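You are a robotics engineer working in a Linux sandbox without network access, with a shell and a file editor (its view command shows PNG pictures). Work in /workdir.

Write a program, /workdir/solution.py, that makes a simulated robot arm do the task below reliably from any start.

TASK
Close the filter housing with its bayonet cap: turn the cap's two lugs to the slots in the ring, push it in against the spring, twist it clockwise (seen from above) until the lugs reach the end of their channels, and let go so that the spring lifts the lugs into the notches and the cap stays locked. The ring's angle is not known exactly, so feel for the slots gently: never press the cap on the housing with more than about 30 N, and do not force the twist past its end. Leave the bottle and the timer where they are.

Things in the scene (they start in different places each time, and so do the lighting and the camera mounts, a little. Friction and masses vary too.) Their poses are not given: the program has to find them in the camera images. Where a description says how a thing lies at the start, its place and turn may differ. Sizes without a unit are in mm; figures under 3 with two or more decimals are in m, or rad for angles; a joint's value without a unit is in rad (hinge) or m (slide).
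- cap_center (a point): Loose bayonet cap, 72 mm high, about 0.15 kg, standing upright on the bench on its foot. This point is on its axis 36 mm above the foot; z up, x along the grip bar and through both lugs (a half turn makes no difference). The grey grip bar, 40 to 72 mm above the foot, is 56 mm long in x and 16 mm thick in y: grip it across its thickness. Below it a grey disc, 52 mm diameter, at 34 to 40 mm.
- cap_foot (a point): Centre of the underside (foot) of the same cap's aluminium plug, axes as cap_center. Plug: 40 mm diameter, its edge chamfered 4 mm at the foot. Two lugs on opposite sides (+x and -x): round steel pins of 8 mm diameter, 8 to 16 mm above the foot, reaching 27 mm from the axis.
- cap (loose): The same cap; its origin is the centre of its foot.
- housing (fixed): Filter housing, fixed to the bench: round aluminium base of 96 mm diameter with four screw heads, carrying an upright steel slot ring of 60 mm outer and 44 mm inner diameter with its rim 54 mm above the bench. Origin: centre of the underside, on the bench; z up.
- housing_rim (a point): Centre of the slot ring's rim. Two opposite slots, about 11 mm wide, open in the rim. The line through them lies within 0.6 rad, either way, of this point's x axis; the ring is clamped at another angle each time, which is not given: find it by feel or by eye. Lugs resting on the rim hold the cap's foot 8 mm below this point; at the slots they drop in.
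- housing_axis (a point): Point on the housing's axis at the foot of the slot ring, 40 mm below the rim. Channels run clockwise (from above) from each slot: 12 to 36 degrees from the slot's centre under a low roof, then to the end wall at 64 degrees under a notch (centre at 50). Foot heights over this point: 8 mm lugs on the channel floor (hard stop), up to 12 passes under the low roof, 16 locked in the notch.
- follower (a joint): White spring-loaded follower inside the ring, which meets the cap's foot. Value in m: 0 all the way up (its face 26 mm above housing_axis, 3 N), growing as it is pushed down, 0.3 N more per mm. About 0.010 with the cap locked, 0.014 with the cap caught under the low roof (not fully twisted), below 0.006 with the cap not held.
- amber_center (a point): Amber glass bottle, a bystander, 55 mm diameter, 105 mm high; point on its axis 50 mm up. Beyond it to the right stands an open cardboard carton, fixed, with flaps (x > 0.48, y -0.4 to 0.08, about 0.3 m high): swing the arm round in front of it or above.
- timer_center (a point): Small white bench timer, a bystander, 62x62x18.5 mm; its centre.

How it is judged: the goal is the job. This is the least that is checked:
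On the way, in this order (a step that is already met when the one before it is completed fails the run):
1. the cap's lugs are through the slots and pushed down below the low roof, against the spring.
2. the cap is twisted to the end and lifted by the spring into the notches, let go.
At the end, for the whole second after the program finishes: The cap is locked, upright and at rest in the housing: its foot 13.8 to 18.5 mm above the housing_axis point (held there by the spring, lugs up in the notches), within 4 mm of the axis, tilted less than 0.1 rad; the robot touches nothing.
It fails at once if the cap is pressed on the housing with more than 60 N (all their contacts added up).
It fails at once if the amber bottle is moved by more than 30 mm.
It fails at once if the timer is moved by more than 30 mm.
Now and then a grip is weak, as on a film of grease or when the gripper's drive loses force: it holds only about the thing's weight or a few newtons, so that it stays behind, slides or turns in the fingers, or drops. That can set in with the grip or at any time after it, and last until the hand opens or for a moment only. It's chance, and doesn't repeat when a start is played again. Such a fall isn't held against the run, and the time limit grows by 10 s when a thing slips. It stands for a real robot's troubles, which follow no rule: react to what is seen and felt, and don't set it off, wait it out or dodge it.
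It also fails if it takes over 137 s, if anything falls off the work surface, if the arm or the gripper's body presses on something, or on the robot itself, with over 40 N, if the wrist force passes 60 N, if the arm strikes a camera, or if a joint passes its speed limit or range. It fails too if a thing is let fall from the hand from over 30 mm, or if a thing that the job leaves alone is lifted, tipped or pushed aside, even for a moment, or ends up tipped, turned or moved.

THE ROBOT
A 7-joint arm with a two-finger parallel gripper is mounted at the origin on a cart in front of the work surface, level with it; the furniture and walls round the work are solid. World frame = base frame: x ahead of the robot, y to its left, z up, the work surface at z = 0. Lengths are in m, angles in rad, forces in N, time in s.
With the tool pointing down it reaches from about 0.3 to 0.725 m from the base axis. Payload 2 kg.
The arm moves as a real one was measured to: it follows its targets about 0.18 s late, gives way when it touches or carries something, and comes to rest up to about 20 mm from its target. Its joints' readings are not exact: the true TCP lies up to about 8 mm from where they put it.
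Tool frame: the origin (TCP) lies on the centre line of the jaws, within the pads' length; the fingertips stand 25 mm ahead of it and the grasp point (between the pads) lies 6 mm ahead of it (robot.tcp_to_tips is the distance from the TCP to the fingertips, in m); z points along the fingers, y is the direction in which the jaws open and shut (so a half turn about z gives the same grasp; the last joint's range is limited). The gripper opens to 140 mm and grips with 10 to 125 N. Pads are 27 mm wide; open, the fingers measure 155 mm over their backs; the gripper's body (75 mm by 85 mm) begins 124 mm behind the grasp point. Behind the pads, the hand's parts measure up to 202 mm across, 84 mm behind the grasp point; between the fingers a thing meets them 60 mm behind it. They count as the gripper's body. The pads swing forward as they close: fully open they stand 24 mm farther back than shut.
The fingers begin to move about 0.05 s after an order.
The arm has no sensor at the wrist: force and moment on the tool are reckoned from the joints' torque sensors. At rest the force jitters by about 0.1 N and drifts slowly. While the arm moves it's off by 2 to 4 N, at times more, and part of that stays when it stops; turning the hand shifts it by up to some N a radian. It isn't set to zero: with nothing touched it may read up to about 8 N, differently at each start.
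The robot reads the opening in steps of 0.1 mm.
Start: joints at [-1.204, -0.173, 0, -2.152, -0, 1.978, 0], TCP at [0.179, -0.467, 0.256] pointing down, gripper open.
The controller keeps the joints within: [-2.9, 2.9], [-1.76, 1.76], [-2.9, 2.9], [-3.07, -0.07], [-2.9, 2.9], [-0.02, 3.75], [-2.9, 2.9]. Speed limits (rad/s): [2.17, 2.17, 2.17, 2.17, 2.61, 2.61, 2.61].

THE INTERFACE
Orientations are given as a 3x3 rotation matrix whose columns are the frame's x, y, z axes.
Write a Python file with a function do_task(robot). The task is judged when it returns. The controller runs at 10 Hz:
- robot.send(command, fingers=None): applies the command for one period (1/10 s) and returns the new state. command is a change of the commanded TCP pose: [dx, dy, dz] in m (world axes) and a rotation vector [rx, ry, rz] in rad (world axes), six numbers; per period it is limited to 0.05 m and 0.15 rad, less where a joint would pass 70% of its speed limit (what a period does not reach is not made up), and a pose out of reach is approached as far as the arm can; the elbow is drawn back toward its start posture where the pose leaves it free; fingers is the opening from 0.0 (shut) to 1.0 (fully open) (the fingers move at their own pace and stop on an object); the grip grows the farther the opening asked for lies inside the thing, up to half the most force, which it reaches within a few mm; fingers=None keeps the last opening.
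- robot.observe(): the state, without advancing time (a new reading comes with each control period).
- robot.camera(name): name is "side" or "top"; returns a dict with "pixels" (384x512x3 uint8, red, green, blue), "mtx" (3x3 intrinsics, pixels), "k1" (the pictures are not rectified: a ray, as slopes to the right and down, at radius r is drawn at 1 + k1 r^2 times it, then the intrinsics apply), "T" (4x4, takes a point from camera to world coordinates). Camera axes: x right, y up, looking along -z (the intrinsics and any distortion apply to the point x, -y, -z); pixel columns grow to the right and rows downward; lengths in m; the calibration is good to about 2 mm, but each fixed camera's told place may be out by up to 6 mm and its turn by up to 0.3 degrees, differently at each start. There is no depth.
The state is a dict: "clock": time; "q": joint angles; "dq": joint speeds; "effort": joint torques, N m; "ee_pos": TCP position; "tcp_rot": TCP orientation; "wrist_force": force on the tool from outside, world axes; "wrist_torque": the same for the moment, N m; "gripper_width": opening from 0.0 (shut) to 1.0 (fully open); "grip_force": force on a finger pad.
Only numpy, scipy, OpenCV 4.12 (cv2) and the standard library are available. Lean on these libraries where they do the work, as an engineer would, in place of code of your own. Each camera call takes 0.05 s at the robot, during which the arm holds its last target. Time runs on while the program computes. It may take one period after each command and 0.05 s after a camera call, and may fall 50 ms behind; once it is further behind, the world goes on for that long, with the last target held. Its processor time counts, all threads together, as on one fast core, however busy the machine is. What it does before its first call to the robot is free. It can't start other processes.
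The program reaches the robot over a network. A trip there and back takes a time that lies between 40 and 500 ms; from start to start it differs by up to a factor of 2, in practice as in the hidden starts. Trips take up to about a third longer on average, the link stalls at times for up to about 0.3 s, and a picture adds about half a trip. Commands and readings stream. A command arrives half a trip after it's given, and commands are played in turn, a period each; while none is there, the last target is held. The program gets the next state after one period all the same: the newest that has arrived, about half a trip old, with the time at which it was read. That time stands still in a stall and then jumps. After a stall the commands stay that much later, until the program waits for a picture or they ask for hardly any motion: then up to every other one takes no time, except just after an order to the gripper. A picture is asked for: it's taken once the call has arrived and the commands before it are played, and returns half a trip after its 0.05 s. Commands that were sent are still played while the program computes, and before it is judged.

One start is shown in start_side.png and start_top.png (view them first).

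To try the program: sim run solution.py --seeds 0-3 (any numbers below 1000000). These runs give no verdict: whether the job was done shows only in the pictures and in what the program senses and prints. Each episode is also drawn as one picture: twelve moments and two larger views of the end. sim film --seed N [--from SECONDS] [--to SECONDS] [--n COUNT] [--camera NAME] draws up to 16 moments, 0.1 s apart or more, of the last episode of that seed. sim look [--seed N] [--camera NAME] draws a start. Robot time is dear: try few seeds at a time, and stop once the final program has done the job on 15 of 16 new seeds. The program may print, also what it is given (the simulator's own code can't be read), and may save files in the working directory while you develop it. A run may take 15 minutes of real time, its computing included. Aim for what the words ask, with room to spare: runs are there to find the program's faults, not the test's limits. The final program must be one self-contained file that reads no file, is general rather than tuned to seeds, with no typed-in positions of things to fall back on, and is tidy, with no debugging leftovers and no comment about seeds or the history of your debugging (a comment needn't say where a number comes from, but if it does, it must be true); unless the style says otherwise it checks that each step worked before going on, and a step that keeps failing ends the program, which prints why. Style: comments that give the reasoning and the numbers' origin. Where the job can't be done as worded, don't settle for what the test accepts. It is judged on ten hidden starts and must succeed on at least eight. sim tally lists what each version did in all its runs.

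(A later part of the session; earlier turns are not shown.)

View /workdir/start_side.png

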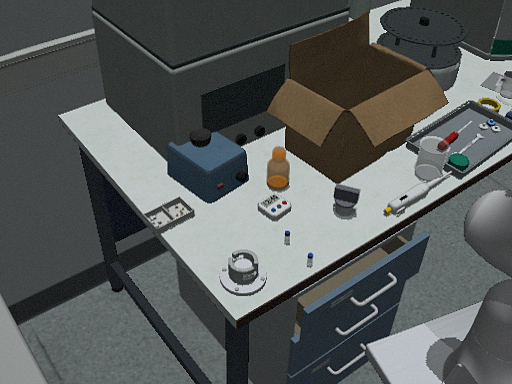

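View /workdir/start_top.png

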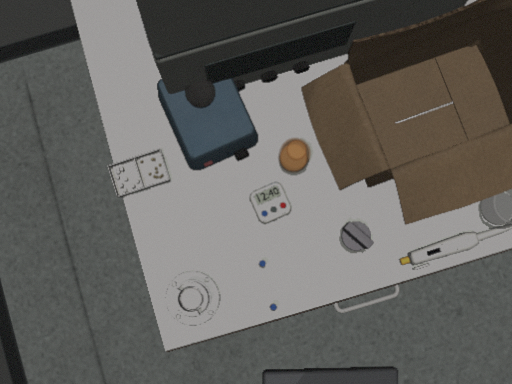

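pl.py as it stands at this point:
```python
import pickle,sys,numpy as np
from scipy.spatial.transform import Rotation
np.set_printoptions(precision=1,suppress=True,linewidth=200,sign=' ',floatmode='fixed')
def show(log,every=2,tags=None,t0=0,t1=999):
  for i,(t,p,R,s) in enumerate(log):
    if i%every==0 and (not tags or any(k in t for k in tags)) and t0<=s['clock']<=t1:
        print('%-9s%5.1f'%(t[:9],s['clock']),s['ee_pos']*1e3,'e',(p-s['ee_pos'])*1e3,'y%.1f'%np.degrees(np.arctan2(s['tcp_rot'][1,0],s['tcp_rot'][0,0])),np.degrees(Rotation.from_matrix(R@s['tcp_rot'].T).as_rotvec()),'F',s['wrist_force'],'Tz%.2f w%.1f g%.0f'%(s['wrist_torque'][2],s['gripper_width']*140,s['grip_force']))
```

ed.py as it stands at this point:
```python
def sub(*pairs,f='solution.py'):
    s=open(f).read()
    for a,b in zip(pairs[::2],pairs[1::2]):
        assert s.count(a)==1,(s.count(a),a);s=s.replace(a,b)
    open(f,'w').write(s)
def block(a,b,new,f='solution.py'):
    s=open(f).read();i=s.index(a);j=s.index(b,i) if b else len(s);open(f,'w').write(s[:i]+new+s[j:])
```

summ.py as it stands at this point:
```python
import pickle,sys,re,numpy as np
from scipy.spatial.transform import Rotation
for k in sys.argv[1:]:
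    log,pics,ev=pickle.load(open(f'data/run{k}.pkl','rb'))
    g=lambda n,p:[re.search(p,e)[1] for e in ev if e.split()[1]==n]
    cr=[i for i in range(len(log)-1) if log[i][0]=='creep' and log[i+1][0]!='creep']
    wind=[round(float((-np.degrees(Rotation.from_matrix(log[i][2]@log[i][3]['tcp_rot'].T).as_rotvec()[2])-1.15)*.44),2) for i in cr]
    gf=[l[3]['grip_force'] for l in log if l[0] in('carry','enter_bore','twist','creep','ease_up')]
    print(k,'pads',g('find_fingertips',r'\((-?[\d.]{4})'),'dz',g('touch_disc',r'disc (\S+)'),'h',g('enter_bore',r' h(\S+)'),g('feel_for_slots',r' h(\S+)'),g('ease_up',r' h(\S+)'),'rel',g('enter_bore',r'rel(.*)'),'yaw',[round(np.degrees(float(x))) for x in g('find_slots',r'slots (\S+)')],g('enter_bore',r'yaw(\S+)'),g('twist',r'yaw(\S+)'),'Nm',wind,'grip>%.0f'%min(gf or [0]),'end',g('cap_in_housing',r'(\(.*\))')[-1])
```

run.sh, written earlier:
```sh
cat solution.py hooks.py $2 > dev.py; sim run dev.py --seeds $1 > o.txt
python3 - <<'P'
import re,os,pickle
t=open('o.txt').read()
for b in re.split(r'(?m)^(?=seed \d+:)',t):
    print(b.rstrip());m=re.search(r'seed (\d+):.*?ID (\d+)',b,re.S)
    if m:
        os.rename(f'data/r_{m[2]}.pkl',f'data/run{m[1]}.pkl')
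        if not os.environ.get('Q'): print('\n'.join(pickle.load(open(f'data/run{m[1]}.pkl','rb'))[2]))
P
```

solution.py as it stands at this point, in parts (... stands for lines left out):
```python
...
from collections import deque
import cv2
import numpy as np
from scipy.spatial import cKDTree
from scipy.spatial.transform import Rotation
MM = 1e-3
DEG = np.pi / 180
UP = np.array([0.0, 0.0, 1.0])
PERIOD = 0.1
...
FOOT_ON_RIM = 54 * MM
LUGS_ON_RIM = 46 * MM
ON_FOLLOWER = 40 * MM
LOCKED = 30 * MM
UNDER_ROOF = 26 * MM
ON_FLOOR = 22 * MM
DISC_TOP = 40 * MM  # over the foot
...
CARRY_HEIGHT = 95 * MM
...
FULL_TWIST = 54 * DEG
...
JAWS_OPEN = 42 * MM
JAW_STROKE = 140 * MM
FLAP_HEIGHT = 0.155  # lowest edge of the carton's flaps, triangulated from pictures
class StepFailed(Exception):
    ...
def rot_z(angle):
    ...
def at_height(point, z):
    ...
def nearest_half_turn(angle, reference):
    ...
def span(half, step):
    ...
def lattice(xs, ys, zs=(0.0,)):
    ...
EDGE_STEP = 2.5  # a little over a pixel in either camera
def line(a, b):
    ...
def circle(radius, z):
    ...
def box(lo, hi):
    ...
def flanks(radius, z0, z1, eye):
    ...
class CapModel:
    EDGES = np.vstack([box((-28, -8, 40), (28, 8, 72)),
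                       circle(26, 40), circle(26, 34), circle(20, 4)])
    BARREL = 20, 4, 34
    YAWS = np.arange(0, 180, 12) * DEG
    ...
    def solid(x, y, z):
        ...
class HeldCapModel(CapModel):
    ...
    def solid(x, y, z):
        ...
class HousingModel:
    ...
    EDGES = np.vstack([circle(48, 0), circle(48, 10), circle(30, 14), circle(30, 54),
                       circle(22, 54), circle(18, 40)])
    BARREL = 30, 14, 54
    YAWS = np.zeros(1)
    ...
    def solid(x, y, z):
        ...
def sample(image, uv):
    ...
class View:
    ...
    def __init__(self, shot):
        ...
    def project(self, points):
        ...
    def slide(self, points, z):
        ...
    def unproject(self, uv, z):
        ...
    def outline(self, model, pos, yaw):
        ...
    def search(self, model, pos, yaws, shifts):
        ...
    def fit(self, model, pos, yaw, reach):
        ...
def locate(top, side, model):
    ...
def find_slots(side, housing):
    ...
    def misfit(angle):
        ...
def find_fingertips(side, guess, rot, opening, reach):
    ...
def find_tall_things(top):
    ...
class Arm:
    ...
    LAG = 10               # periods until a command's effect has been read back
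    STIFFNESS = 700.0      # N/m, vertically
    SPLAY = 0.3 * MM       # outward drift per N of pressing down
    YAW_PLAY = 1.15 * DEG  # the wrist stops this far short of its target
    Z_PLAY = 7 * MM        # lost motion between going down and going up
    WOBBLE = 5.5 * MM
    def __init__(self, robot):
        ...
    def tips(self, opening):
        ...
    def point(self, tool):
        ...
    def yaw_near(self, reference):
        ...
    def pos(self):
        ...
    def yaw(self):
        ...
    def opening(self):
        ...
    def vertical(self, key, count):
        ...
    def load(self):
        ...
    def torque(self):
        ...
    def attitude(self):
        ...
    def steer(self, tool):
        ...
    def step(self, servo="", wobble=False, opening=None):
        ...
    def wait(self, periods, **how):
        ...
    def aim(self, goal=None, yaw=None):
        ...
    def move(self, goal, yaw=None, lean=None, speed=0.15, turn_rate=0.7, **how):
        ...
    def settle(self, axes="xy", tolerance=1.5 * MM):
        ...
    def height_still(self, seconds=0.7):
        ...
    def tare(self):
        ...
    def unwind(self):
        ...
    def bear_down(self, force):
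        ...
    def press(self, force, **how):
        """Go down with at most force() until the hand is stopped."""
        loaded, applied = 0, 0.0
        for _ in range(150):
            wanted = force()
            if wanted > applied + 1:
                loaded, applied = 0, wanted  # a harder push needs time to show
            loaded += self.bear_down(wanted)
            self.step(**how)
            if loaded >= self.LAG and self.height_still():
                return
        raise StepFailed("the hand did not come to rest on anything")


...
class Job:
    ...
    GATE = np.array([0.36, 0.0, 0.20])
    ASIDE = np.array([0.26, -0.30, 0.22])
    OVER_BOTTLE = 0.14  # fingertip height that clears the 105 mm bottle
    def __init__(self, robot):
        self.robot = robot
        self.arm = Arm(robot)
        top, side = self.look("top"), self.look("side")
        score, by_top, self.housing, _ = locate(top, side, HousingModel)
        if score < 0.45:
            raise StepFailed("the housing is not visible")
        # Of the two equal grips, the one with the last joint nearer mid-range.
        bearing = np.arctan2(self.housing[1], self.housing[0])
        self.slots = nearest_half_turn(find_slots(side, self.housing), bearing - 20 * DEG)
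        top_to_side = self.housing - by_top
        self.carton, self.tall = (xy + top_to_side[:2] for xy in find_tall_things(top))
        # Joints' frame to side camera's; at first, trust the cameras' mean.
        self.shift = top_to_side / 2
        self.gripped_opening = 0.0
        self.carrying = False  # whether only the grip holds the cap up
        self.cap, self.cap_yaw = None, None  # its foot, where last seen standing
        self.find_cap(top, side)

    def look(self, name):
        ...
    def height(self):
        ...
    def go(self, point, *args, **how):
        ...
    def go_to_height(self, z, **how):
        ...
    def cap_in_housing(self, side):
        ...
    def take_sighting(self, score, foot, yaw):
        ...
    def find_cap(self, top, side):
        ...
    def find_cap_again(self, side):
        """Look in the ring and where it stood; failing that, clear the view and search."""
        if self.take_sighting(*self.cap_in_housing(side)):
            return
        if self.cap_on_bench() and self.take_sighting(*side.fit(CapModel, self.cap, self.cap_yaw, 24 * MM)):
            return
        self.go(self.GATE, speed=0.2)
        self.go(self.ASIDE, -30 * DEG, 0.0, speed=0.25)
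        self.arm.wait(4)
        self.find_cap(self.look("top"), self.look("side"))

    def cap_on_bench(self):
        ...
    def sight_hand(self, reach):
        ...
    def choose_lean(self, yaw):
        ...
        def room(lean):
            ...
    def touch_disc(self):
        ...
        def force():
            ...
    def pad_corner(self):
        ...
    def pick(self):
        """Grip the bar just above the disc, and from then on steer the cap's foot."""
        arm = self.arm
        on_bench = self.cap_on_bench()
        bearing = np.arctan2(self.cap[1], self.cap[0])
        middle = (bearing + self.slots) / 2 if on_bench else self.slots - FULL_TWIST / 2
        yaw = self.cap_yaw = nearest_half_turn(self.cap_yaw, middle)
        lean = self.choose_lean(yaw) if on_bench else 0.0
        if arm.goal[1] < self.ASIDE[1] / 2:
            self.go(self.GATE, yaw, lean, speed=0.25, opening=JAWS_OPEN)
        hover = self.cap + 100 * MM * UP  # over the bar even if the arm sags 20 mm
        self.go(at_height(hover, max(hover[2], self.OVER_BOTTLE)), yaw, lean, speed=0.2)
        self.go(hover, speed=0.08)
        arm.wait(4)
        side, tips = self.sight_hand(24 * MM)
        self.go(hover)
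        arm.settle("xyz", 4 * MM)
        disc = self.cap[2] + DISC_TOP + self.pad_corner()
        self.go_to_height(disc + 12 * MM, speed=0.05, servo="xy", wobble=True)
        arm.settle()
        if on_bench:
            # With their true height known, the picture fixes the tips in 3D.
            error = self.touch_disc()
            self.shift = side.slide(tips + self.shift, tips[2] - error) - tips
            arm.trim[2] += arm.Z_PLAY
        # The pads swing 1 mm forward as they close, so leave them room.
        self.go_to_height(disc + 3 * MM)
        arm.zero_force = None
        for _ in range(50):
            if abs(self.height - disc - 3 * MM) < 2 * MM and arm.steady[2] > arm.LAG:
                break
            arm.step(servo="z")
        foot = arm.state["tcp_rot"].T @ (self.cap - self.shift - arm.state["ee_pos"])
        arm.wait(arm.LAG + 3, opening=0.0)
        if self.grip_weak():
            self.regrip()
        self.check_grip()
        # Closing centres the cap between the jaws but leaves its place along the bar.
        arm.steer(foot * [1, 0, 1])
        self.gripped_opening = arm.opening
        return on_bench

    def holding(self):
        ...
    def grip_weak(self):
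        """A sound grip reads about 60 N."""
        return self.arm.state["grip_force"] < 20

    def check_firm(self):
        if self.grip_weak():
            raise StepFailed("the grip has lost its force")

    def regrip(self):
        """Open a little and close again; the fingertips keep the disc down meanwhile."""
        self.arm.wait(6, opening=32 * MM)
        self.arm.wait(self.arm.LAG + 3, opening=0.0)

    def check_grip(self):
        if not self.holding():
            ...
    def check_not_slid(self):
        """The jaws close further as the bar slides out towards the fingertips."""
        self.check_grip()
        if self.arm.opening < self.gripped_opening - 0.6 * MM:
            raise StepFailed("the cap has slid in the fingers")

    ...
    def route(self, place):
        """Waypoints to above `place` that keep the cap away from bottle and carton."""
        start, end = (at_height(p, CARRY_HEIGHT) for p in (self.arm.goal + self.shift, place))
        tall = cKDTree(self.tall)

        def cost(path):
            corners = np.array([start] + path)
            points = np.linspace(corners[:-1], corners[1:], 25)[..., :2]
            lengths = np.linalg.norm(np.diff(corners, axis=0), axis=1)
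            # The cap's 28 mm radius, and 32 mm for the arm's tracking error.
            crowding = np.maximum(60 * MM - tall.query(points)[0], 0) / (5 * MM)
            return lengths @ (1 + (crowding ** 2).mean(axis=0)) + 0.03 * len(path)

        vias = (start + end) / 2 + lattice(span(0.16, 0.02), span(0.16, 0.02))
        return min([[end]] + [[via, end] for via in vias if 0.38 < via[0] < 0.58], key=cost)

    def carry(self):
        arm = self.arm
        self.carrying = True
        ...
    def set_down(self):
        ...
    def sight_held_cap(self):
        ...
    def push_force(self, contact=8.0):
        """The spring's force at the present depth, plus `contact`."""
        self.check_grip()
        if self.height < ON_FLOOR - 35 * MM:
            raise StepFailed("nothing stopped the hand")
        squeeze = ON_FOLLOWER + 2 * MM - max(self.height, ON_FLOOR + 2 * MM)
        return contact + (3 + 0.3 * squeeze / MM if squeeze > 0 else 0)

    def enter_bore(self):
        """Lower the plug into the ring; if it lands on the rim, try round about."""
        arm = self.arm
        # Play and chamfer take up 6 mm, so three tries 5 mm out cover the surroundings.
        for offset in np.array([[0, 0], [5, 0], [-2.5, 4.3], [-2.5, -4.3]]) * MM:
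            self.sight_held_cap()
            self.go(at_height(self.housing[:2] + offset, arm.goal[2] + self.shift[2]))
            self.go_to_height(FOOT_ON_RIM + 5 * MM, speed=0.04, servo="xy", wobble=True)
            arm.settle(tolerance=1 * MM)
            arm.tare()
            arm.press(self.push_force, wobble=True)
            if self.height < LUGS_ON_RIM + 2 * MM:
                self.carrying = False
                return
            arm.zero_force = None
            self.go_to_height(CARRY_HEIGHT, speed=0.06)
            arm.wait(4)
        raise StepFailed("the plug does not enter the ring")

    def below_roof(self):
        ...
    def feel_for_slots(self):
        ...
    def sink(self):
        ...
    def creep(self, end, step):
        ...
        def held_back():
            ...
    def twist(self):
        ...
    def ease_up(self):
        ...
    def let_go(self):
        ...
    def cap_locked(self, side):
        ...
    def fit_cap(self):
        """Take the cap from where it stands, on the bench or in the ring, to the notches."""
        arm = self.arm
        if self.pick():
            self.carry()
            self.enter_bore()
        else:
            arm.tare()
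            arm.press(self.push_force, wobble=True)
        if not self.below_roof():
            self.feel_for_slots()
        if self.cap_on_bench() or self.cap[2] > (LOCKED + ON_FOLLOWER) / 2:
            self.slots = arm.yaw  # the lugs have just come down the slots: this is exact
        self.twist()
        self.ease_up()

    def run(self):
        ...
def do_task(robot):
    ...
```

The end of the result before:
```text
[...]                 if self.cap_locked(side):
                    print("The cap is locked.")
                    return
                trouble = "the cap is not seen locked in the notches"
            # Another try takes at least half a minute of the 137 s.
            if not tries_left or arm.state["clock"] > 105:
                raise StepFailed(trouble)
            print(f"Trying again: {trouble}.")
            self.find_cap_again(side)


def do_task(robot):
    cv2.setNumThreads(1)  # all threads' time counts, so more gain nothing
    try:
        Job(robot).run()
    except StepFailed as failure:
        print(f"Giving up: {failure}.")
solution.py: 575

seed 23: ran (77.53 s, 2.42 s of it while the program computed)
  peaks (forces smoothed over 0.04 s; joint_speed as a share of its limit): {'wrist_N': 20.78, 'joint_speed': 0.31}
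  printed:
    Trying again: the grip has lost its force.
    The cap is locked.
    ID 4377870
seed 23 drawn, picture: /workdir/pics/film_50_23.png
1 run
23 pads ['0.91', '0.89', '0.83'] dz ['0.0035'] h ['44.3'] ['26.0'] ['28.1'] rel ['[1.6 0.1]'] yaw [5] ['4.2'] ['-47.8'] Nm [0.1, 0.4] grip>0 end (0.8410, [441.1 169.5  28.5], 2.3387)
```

```bash
cd /workdir; python3 -c "
from pl import *
log,_,ev=pickle.load(open('data/run23.pkl','rb'));print('\n'.join(ev[5:]));show(log,3,t0=27,t1=47)"
```

```text
 10.3 find_fingertips (0.9154, [491.5 352.   96.2])
 10.3 sight_hand (, [506.4 352.4  96.2]) h96.2 yaw69.3 F0.0 shift[-14.9  -0.5   0. ] tool[ 0.   0.  23.7] rel[ 50.4 182.5]
 18.1 touch_disc 0.0035 h43.5 yaw67.9 F4.7 shift[-14.9  -0.5   0. ] tool[ 0.   0.  23.7] rel[ 66.6 188.4]
 20.6 pick True h1.0 yaw67.8 F0.0 shift[-11.4  -1.5  -3.5] tool[-2.5 -0.  67.4] rel[ 71.7 185.5]
 25.8 carry  h96.1 yaw5.5 F0.0 shift[-11.4  -1.5  -3.5] tool[-2.5 -0.  67.4] rel[3.  7.9]
 26.3 find_fingertips (0.8917, [449.7 178.1 138.3])
 26.3 sight_hand (, [458.3 177.4 141.7]) h95.9 yaw4.9 F0.0 shift[-8.6  0.7 -3.5] tool[-2.5 -0.  67.4] rel[5.  8.2]
 26.3 sight_held_cap  h95.9 yaw4.9 F0.0 shift[-8.6  0.7 -3.5] tool[-1.5  1.  67.4] rel[6.1 7.3]
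 34.6 enter_bore  h44.3 yaw4.2 F5.1 shift[-8.6  0.7 -3.5] tool[-1.5  1.  67.4] rel[1.6 0.1]
 39.2 feel_for_slots  h26.0 yaw4.3 F18.1 shift[-8.6  0.7 -3.5] tool[-1.5  1.  67.4] rel[2.5 0.1]
 43.8 creep False h26.5 yaw-3.0 F11.0 shift[-8.6  0.7 -3.5] tool[-1.5  1.  67.4] rel[2.3 0.2]
 47.9 creep False h25.2 yaw-43.5 F6.8 shift[-8.6  0.7 -3.5] tool[-1.5  1.  67.4] rel[1.5 0.7]
 51.0 let_go  h173.1 yaw-43.6 F0.0 shift[-8.6  0.7 -3.5] tool[ 0.   0.  23.7] rel[9.6 2.3]
 51.6 cap_in_housing (0.8659, [441.1 170.5  29.5], 2.3736) h173.1 yaw-43.6 F0.0 shift[-8.6  0.7 -3.5] tool[ 0.   0.  23.7] rel[9.6 2.3]
 53.3 find_fingertips (0.8388, [446.  166.8 134.7])
 53.3 sight_hand (, [453.1 168.9 138.1]) h134.7 yaw-44.0 F0.0 shift[-7.1 -2.  -3.5] tool[ 0.   0.  23.7] rel[ 4.9 -2.7]
 60.3 pick False h29.5 yaw-44.2 F0.0 shift[-7.1 -2.  -3.5] tool[ 0.8 -0.  67.1] rel[-0.2  0.8]
 63.3 creep False h21.1 yaw-44.3 F14.3 shift[-7.1 -2.  -3.5] tool[ 0.8 -0.  67.1] rel[0.3 0.5]
 69.6 creep True h21.3 yaw-47.8 F8.6 shift[-7.1 -2.  -3.5] tool[ 0.8 -0.  67.1] rel[-0.1  0.4]
 69.8 twist  h21.4 yaw-47.8 F8.4 shift[-7.1 -2.  -3.5] tool[ 0.8 -0.  67.1] rel[-0.1  0.4]
 72.7 ease_up  h28.1 yaw-45.8 F-1.5 shift[-7.1 -2.  -3.5] tool[ 0.8 -0.  67.1] rel[-0.   0.4]
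 75.5 let_go  h168.6 yaw-45.9 F0.0 shift[-7.1 -2.  -3.5] tool[ 0.   0.  23.7] rel[5. 3.]
 76.1 cap_in_housing (0.8410, [441.1 169.5  28.5], 2.3387) h168.6 yaw-45.9 F0.0 shift[-7.1 -2.  -3.5] tool[ 0.   0.  23.7] rel[5. 3.]
go_to_hei 27.2 [ 455.6  173.8  164.7] e [  4.7   3.3 -15.1] y4.6 [ 0.1 -1.2 -0.7] F [-7.8  4.6 -1.9] Tz1.41 w13.6 g64
go_to_hei 27.5 [ 450.7  174.7  153.6] e [  6.4  -4.7 -14.0] y4.6 [ 0.1 -1.0 -0.8] F [-8.4  5.3 -2.7] Tz1.35 w13.6 g64
enter_bor 27.8 [ 451.0  176.0  142.9] e [-1.3 -8.0 -4.1] y4.8 [ 0.2 -0.8 -0.9] F [-6.9  5.7 -0.5] Tz1.24 w13.6 g64
enter_bor 28.1 [ 451.1  172.5  135.1] e [ 1.9  2.6  3.6] y4.4 [ 0.2 -0.8 -0.5] F [-8.0  4.7 -3.4] Tz1.47 w13.6 g64
enter_bor 28.4 [ 451.5  167.5  133.5] e [ 8.6  4.4  5.3] y3.8 [ 0.2 -0.9  0.0] F [-6.4  4.0 -3.1] Tz1.21 w13.6 g64
enter_bor 28.7 [ 450.3  169.9  133.1] e [ 6.6 -5.1  5.7] y4.1 [ 0.3 -0.9 -0.3] F [-7.4  5.5 -3.6] Tz1.31 w13.6 g64
enter_bor 29.0 [ 450.2  170.7  133.0] e [ 1.0 -1.8  5.8] y4.2 [ 0.3 -0.9 -0.4] F [-7.9  5.5 -2.9] Tz1.33 w13.6 g64
enter_bor 29.3 [ 451.0  169.0  132.9] e [ 3.5  6.9  5.8] y4.0 [ 0.3 -0.8 -0.2] F [-6.9  5.2 -1.2] Tz1.23 w13.6 g64
enter_bor 29.6 [ 451.6  168.1  133.0] e [ 10.0   4.6   5.8] y3.9 [ 0.3 -0.8 -0.1] F [-6.3  4.2 -2.2] Tz1.12 w13.6 g64
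enter_bor 29.9 [ 451.0  169.8  133.0] e [ 7.3 -4.2  5.7] y4.1 [ 0.3 -0.8 -0.3] F [-7.1  5.8 -2.2] Tz1.22 w13.6 g64
enter_bor 30.2 [ 450.9  170.4  133.0] e [ 0.4 -1.6  5.7] y4.2 [ 0.3 -0.7 -0.4] F [-8.3  5.5 -2.4] Tz1.39 w13.6 g64
enter_bor 30.5 [ 451.4  169.2  133.0] e [ 4.0  7.5  5.7] y4.1 [ 0.3 -0.7 -0.2] F [-7.6  5.5 -1.9] Tz1.32 w13.6 g64
enter_bor 30.8 [ 451.7  168.5  133.1] e [ 10.7   5.1   5.7] y4.0 [ 0.3 -0.7 -0.1] F [-8.1  5.1 -0.5] Tz1.45 w13.6 g64
enter_bor 31.1 [ 451.4  169.6  133.1] e [ 7.8 -3.2  5.7] y4.1 [ 0.3 -0.7 -0.3] F [-6.5  5.7 -0.8] Tz1.20 w13.1 g68
enter_bor 31.4 [ 451.2  170.4  133.1] e [ 0.9 -0.7  5.6] y4.2 [ 0.4 -0.7 -0.4] F [-7.7  5.2 -1.8] Tz1.30 w13.1 g68
enter_bor 31.7 [ 451.6  169.5  133.2] e [ 3.7  7.3 -0.4] y4.1 [ 0.4 -0.7 -0.3] F [-7.1  4.1 -2.3] Tz1.26 w13.1 g68
enter_bor 32.0 [ 452.3  169.0  132.6] e [10.1  4.6 -5.3] y4.0 [ 0.4 -0.6 -0.2] F [-7.2  4.2 -2.3] Tz1.24 w13.1 g68
enter_bor 32.3 [ 451.0  169.2  128.1] e [ 8.2 -2.7 -3.9] y4.1 [ 0.4 -0.7 -0.3] F [-8.4  5.1 -2.3] Tz1.39 w13.1 g68
enter_bor 32.6 [ 451.7  169.9  122.9] e [ 0.5 -0.3 -4.2] y4.2 [ 0.5 -0.8 -0.3] F [-9.6  4.3 -0.9] Tz1.64 w13.1 g68
enter_bor 32.9 [ 453.0  170.0  119.3] e [ 2.3  6.8 -4.1] y4.1 [ 0.4 -0.6 -0.3] F [-9.7  3.8 -1.2] Tz1.76 w13.1 g68
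enter_bor 33.2 [ 453.0  170.0  117.9] e [ 9.3  3.5 -5.6] y4.1 [ 0.4 -0.6 -0.3] F [-9.7  4.1  1.9] Tz1.66 w13.1 g68
enter_bor 33.5 [ 453.1  170.0  117.0] e [ 5.6 -3.8 -5.4] y4.1 [ 0.4 -0.5 -0.3] F [-9.9  4.2  2.9] Tz1.80 w13.1 g68
enter_bor 33.8 [ 453.1  170.4  116.1] e [-1.9 -1.0 -5.4] y4.2 [ 0.3 -0.5 -0.3] F [-7.7  3.0  2.7] Tz1.76 w13.1 g68
enter_bor 34.1 [ 453.3  170.4  115.3] e [ 1.1  6.0 -5.7] y4.2 [ 0.3 -0.4 -0.3] F [-7.5  1.6  2.5] Tz1.80 w13.1 g68
enter_bor 34.4 [ 453.4  170.2  115.2] e [ 7.9  3.0 -5.8] y4.1 [ 0.3 -0.4 -0.3] F [-9.1  4.0  3.9] Tz1.81 w13.1 g68
sink      34.7 [ 453.4  170.1  115.1] e [ 4.5 -4.1 -7.7] y4.1 [ 0.3 -0.4  0.0] F [-9.5  4.5  3.9] Tz1.86 w13.1 g68
sink      35.0 [ 453.2  170.4  115.0] e [ -2.5  -1.3 -10.0] y4.2 [ 0.3 -0.4 -0.0] F [-7.7  1.3  5.6] Tz1.82 w13.1 g69
sink      35.3 [ 453.5  170.5  114.1] e [ 0.3  5.7 -9.5] y4.2 [ 0.3 -0.4 -0.0] F [-9.1  0.9  5.7] Tz1.97 w13.1 g69
sink      35.6 [ 453.5  170.1  112.9] e [  7.3   2.8 -10.1] y4.2 [ 0.3 -0.3 -0.0] F [-10.8   4.1   3.8] Tz2.04 w13.1 g69
sink      35.9 [ 453.3  170.1  112.2] e [  4.5  -4.2 -13.4] y4.2 [ 0.3 -0.2 -0.1] F [-10.5   3.1   2.7] Tz2.06 w13.1 g69
sink      36.2 [ 453.2  170.4  111.3] e [ -2.3  -1.1 -14.4] y4.3 [ 0.3 -0.2 -0.1] F [-9.1  0.8  4.0] Tz1.99 w13.1 g69
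sink      36.5 [ 453.4  170.3  109.1] e [  0.6   6.0 -14.9] y4.3 [ 0.2 -0.1 -0.1] F [-9.8  2.1  5.6] Tz1.94 w13.1 g69
sink      36.8 [ 453.4  170.2  107.4] e [  7.4   2.8 -16.1] y4.3 [ 0.2 -0.1 -0.1] F [-9.8  3.7  5.1] Tz1.79 w13.1 g69
sink      37.1 [ 453.2  170.1  102.0] e [  4.4  -4.2 -14.6] y4.2 [ 0.2  0.0 -0.1] F [-9.3  3.8  5.4] Tz1.45 w13.1 g69
sink      37.4 [ 453.1  170.4   99.1] e [ -2.6  -1.3 -17.7] y4.3 [ 0.2 -0.1 -0.1] F [-8.4  3.5  5.8] Tz1.45 w13.1 g69
sink      37.7 [ 453.5  170.5   97.2] e [  0.0   5.6 -19.7] y4.3 [ 0.2 -0.1 -0.1] F [-10.1   2.6  11.2] Tz1.45 w13.1 g69
sink      38.0 [ 453.6  170.3   97.1] e [  6.1   2.3 -21.1] y4.3 [ 0.2 -0.0 -0.1] F [-10.9   3.8  12.4] Tz1.37 w13.1 g69
sink      38.3 [ 453.7  170.2   96.9] e [  2.1  -5.0 -21.2] y4.2 [ 0.2 -0.0 -0.1] F [-11.4   4.5  15.4] Tz1.37 w13.1 g70
sink      38.6 [ 453.5  170.4   96.8] e [ -5.6  -2.3 -21.2] y4.3 [ 0.2 -0.0 -0.1] F [-10.9   2.5  17.1] Tz1.44 w13.1 g70
sink      38.9 [ 453.6  170.5   96.9] e [ -2.9   4.6 -21.3] y4.3 [ 0.2 -0.0 -0.1] F [-11.1   2.1  16.6] Tz1.45 w13.1 g70
sink      39.2 [ 453.7  170.2   96.8] e [  3.9   1.5 -21.3] y4.3 [ 0.2  0.0 -0.1] F [-11.2   4.0  17.3] Tz1.31 w13.1 g70
twist     39.5 [ 453.6  170.2   96.8] e [ -1.4  -0.5 -12.8] y4.2 [ 0.2  0.0  0.0] F [-11.4   4.7  17.5] Tz1.41 w13.1 g70
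twist     39.7 [ 453.7  170.2   96.8] e [-1.5 -0.5 -4.4] y4.2 [ 0.2  0.0  0.0] F [-12.0   5.0  17.9] Tz1.44 w13.1 g70
creep     40.1 [ 453.8  170.2   97.1] e [-1.5 -0.6 -4.7] y4.2 [ 0.2  0.1 -2.6] F [-12.3   4.6  12.2] Tz1.40 w13.1 g69
creep     40.4 [ 453.7  170.2   97.3] e [-0.5 -0.2 -4.9] y4.3 [ 0.2  0.0 -2.6] F [-11.3   4.9   9.4] Tz1.34 w13.1 g69
creep     40.7 [ 453.6  170.2   97.4] e [ 0.4  0.1 -5.0] y3.1 [ 0.2  0.0 -3.0] F [-10.3   3.4   9.9] Tz1.31 w13.1 g69
creep     41.0 [ 453.6  170.2   97.4] e [ 0.6  0.2 -5.0] y3.0 [ 0.2  0.0 -2.9] F [-10.3   3.3   9.8] Tz1.30 w13.1 g69
creep     41.3 [ 453.6  170.2   97.4] e [ 0.7  0.2 -5.0] y1.7 [ 0.2  0.0 -1.6] F [-10.1   2.9  11.4] Tz1.33 w13.1 g69
creep     41.5 [ 453.6  170.2   97.4] e [ 0.5  0.1 -5.0] y1.5 [ 0.2  0.0 -2.9] F [-10.1   3.3  11.6] Tz1.33 w13.1 g69
creep     41.9 [ 453.6  170.2   97.4] e [ 0.4 -0.0 -5.0] y1.5 [ 0.2  0.0 -2.9] F [-10.2   3.2  11.6] Tz1.32 w13.1 g69
creep     42.2 [ 453.6  170.2   97.4] e [ 0.3 -0.0 -5.0] y0.1 [ 0.2  0.0 -1.5] F [-9.9  4.3 11.5] Tz1.35 w13.1 g69
creep     42.5 [ 453.6  170.2   97.4] e [ 0.3 -0.1 -5.0] y-0.0 [ 0.2  0.0 -2.9] F [-10.2   4.4  11.8] Tz1.39 w13.1 g69
creep     42.8 [ 453.6  170.2   97.4] e [ 0.3 -0.0 -5.0] y-1.3 [ 0.2  0.0 -1.6] F [-10.4   3.8   9.8] Tz1.43 w13.1 g69
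creep     43.1 [ 453.6  170.2   97.4] e [ 0.6  0.0 -5.0] y-1.5 [ 0.2  0.0 -2.9] F [-10.2   4.1   9.8] Tz1.44 w13.1 g69
creep     43.4 [ 453.6  170.2   97.4] e [ 0.8  0.1 -5.0] y-1.6 [ 0.2  0.0 -2.8] F [-10.3   4.2   9.8] Tz1.47 w13.1 g69
creep     43.7 [ 453.6  170.1   97.4] e [ 0.8  0.1 -5.0] y-2.9 [ 0.2  0.0 -1.5] F [-10.5   3.5  10.4] Tz1.51 w13.1 g69
twist     44.0 [ 453.6  170.1   97.4] e [ 0.7  0.1 -5.0] y-3.1 [ 0.2  0.0 -1.9] F [-10.5   3.7  10.3] Tz1.52 w13.1 g69
twist     44.3 [ 453.6  170.1   97.4] e [ 0.7  0.0 -5.0] y-3.1 [ 0.2  0.0 -4.5] F [-10.4   3.3  10.0] Tz1.52 w13.1 g69
twist     44.6 [ 453.6  170.1   97.4] e [ 0.8 -0.1 -5.0] y-4.5 [ 0.2  0.0 -7.5] F [-9.7  3.8  8.9] Tz1.41 w13.1 g69
twist     44.9 [ 453.6  170.1   97.4] e [ 1.1 -0.1 -5.0] y-7.7 [ 0.2  0.0 -9.7] F [-9.8  3.1  8.3] Tz1.43 w13.1 g69
twist     45.2 [ 453.4  169.8   96.9] e [ 2.0  0.2 -4.5] y-12.9 [  0.2  -0.0 -10.7] F [-6.1  3.4  3.4] Tz1.23 w16.2 g1
twist     45.5 [ 453.4  169.8   96.9] e [ 2.8  0.3 -4.5] y-18.5 [  0.2  -0.0 -11.3] F [-5.9  4.1  1.3] Tz1.06 w16.2 g1
twist     45.8 [ 453.4  169.8   96.7] e [ 3.3  0.3 -4.3] y-24.9 [  0.2  -0.0 -10.7] F [-5.8  4.0  2.6] Tz1.06 w16.2 g1
twist     46.1 [ 453.3  169.7   96.6] e [ 3.5  0.2 -4.2] y-30.6 [ 0.2 -0.1 -9.8] F [-7.5  4.4  3.5] Tz1.42 w16.2 g1
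twist     46.4 [ 453.2  169.7   96.4] e [ 3.5  0.1 -4.0] y-36.0 [ 0.2 -0.1 -7.7] F [-6.3  3.9  2.0] Tz1.23 w16.2 g1
twist     46.7 [ 453.1  169.5   96.1] e [ 3.6  0.3 -3.7] y-40.5 [ 0.2 -0.1 -4.4] F [-5.2  2.6  3.2] Tz0.94 w16.2 g1
```

```bash
cd /workdir; python3 - <<'E'
from ed import *
sub('"""The jaws close further as the bar slides out towards the fingertips."""','"""The jaws close about 0.1 mm further for each mm that the bar slides out."""',
"self.gripped_opening - 0.6 * MM","self.gripped_opening - 0.35 * MM",
"""            arm.press(self.push_force, wobble=True)
        if not self.below_roof():""","""            arm.press(self.push_force, wobble=True)
        self.check_not_slid()  # or the heights below would be wrong
        if not self.below_roof():""",
"""            loaded += self.bear_down(wanted)
""","""            loaded += self.bear_down(wanted)
            # Give way to a moment beyond the reading's noise, so that nothing wedges.
            if self.load > 2 and abs(self.torque) > 0.3:
                self.aim(yaw=self.goal_yaw + np.sign(self.torque) * DEG * PERIOD)
""",
"bearing - 20 * DEG)","bearing - 10 * DEG)",
"""        if self.cap_on_bench() and self.take_sighting(*side.fit(CapModel, self.cap, self.cap_yaw, 24 * MM)):
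""","""        nearby = side.fit(CapModel, self.cap, self.cap_yaw, 24 * MM)
        if self.cap_on_bench() and self.take_sighting(*nearby):
""",
"  # the lugs have just come down the slots: this is exact","  # the lugs have just come down them: feel beats sight",
"        bearing = np.arctan2(self.cap[1], self.cap[0])\n","        # Of the two equal grips, take the one that suits the turns still to come.\n        bearing = np.arctan2(self.cap[1], self.cap[0])\n",
"        vias = (start + end)","        # A detour must stay between the bench's front edge and the equipment at its back.\n        vias = (start + end)",
"        squeeze = ON_FOLLOWER + 2","        # Count the spring in 2 mm early, in case the height is out.\n        squeeze = ON_FOLLOWER + 2",
"self.sight_hand(24 * MM)","self.sight_hand(24 * MM)  # camera's and joints' errors together",
'''    def regrip(self):
        """Open a little and close again; the fingertips keep the disc down meanwhile."""''','''    def regrip(self):
        """With the cap supported, open a little and close again, fingertips over the disc."""''')
E
Q=1 bash run.sh 100-107 | grep -v -e drawn -e ID -e printed; python3 summ.py {100..107}
```

```text

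seed 100: ran (57.57 s, 2.21 s of it while the program computed)
  peaks (forces smoothed over 0.04 s; joint_speed as a share of its limit): {'wrist_N': 14.06, 'joint_speed': 0.3}
    The cap is locked.
seed 101: ran (59.22 s, 2.31 s of it while the program computed)
  peaks (forces smoothed over 0.04 s; joint_speed as a share of its limit): {'wrist_N': 13.45, 'joint_speed': 0.36}
    The cap is locked.
seed 102: ran (60.79 s, 2.17 s of it while the program computed)
  peaks (forces smoothed over 0.04 s; joint_speed as a share of its limit): {'wrist_N': 15.66, 'joint_speed': 0.29}
    The cap is locked.
seed 103: ran (96.9 s, 2.76 s of it while the program computed)
  peaks (forces smoothed over 0.04 s; joint_speed as a share of its limit): {'wrist_N': 19.1, 'joint_speed': 0.38}
    Trying again: the fingers were stopped above the cap's disc.
    Trying again: the cap is seen hanging low in the fingers.
    Trying again: the bar is not between the jaws (0 mm apart).
    Giving up: the fingers missed the cap's disc.
seed 104: ran (57.19 s, 2.31 s of it while the program computed)
  peaks (forces smoothed over 0.04 s; joint_speed as a share of its limit): {'wrist_N': 16.85, 'joint_speed': 0.36}
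    The cap is locked.
seed 105: ran (60.98 s, 2.16 s of it while the program computed)
  peaks (forces smoothed over 0.04 s; joint_speed as a share of its limit): {'wrist_N': 17.02, 'joint_speed': 0.28}
    The cap is locked.
seed 106: ran (54.5 s, 2.31 s of it while the program computed)
  peaks (forces smoothed over 0.04 s; joint_speed as a share of its limit): {'wrist_N': 15.8, 'joint_speed': 0.32}
    The cap is locked.
seed 107: ran (105.62 s, 2.8 s of it while the program computed)
  peaks (forces smoothed over 0.04 s; joint_speed as a share of its limit): {'wrist_N': 19.72, 'joint_speed': 0.34}
    Trying again: the cap is not seen locked in the notches.
    Trying again: the cap has slid in the fingers.
    The cap is locked.
8 run
100 pads ['0.83', '0.86'] dz ['0.0034'] h ['22.3'] [] ['30.8'] rel ['[0.8 2.2]'] yaw [23] ['23.7'] ['-31.5'] Nm [0.17, 0.34] grip>63 end (0.8853, [557.2 175.1  30. ], 2.6354)
101 pads ['0.80', '0.86'] dz ['0.0031'] h ['22.2'] [] ['30.6'] rel ['[0.4 1.9]'] yaw [32] ['31.7'] ['-24.5'] Nm [0.05, 0.35] grip>63 end (1.0025, [570.6 144.5  31.5], 2.7576)
102 pads ['0.87', '0.84'] dz ['0.0035'] h ['18.6'] [] ['27.3'] rel ['[5.5 2.6]'] yaw [17] ['15.6'] ['-38.7'] Nm [0.19, 0.32] grip>30 end (0.8422, [431.9 151.   29. ], 2.5133)
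103 pads ['0.72', '0.58', '0.60', '0.68', '0.56'] dz ['0.0034', '0.0057'] h [] [] [] rel [] yaw [-45] [] [] Nm [] grip>64 end (0.1866, [518.4  67.5  22. ], 0.4014)
104 pads ['0.83', '0.85'] dz ['0.0038'] h ['21.3'] [] ['29.7'] rel ['[2.8 0.3]'] yaw [-13] ['-13.5'] ['-66.5'] Nm [0.2, 0.46] grip>64 end (0.6312, [459.9  89.6  29. ], 2.0944)
105 pads ['0.85', '0.83'] dz ['0.0033'] h ['21.4'] [] ['30.0'] rel ['[3.8 0.7]'] yaw [-9] ['-10.1'] ['-62.4'] Nm [0.2, 0.33] grip>64 end (0.6359, [479.7  26.8  29. ], 2.1293)
106 pads ['0.82', '0.76'] dz ['0.0035'] h ['21.5'] [] ['30.0'] rel ['[1.8 1.2]'] yaw [-26] ['-25.2'] ['-75.4'] Nm [0.09, 0.35] grip>64 end (0.7409, [526.1  77.4  28.5], 1.8850)
107 pads ['0.80', '0.82', '0.85', '0.86'] dz ['0.0040'] h ['21.0'] [] ['29.4', '30.1'] rel ['[ 3.1 -1. ]'] yaw [-54] ['-55.1'] ['-109.3', '-108.5'] Nm [0.15, 0.35, 0.29] grip>63 end (0.8056, [484.   42.5  28.5], 1.2915)
```

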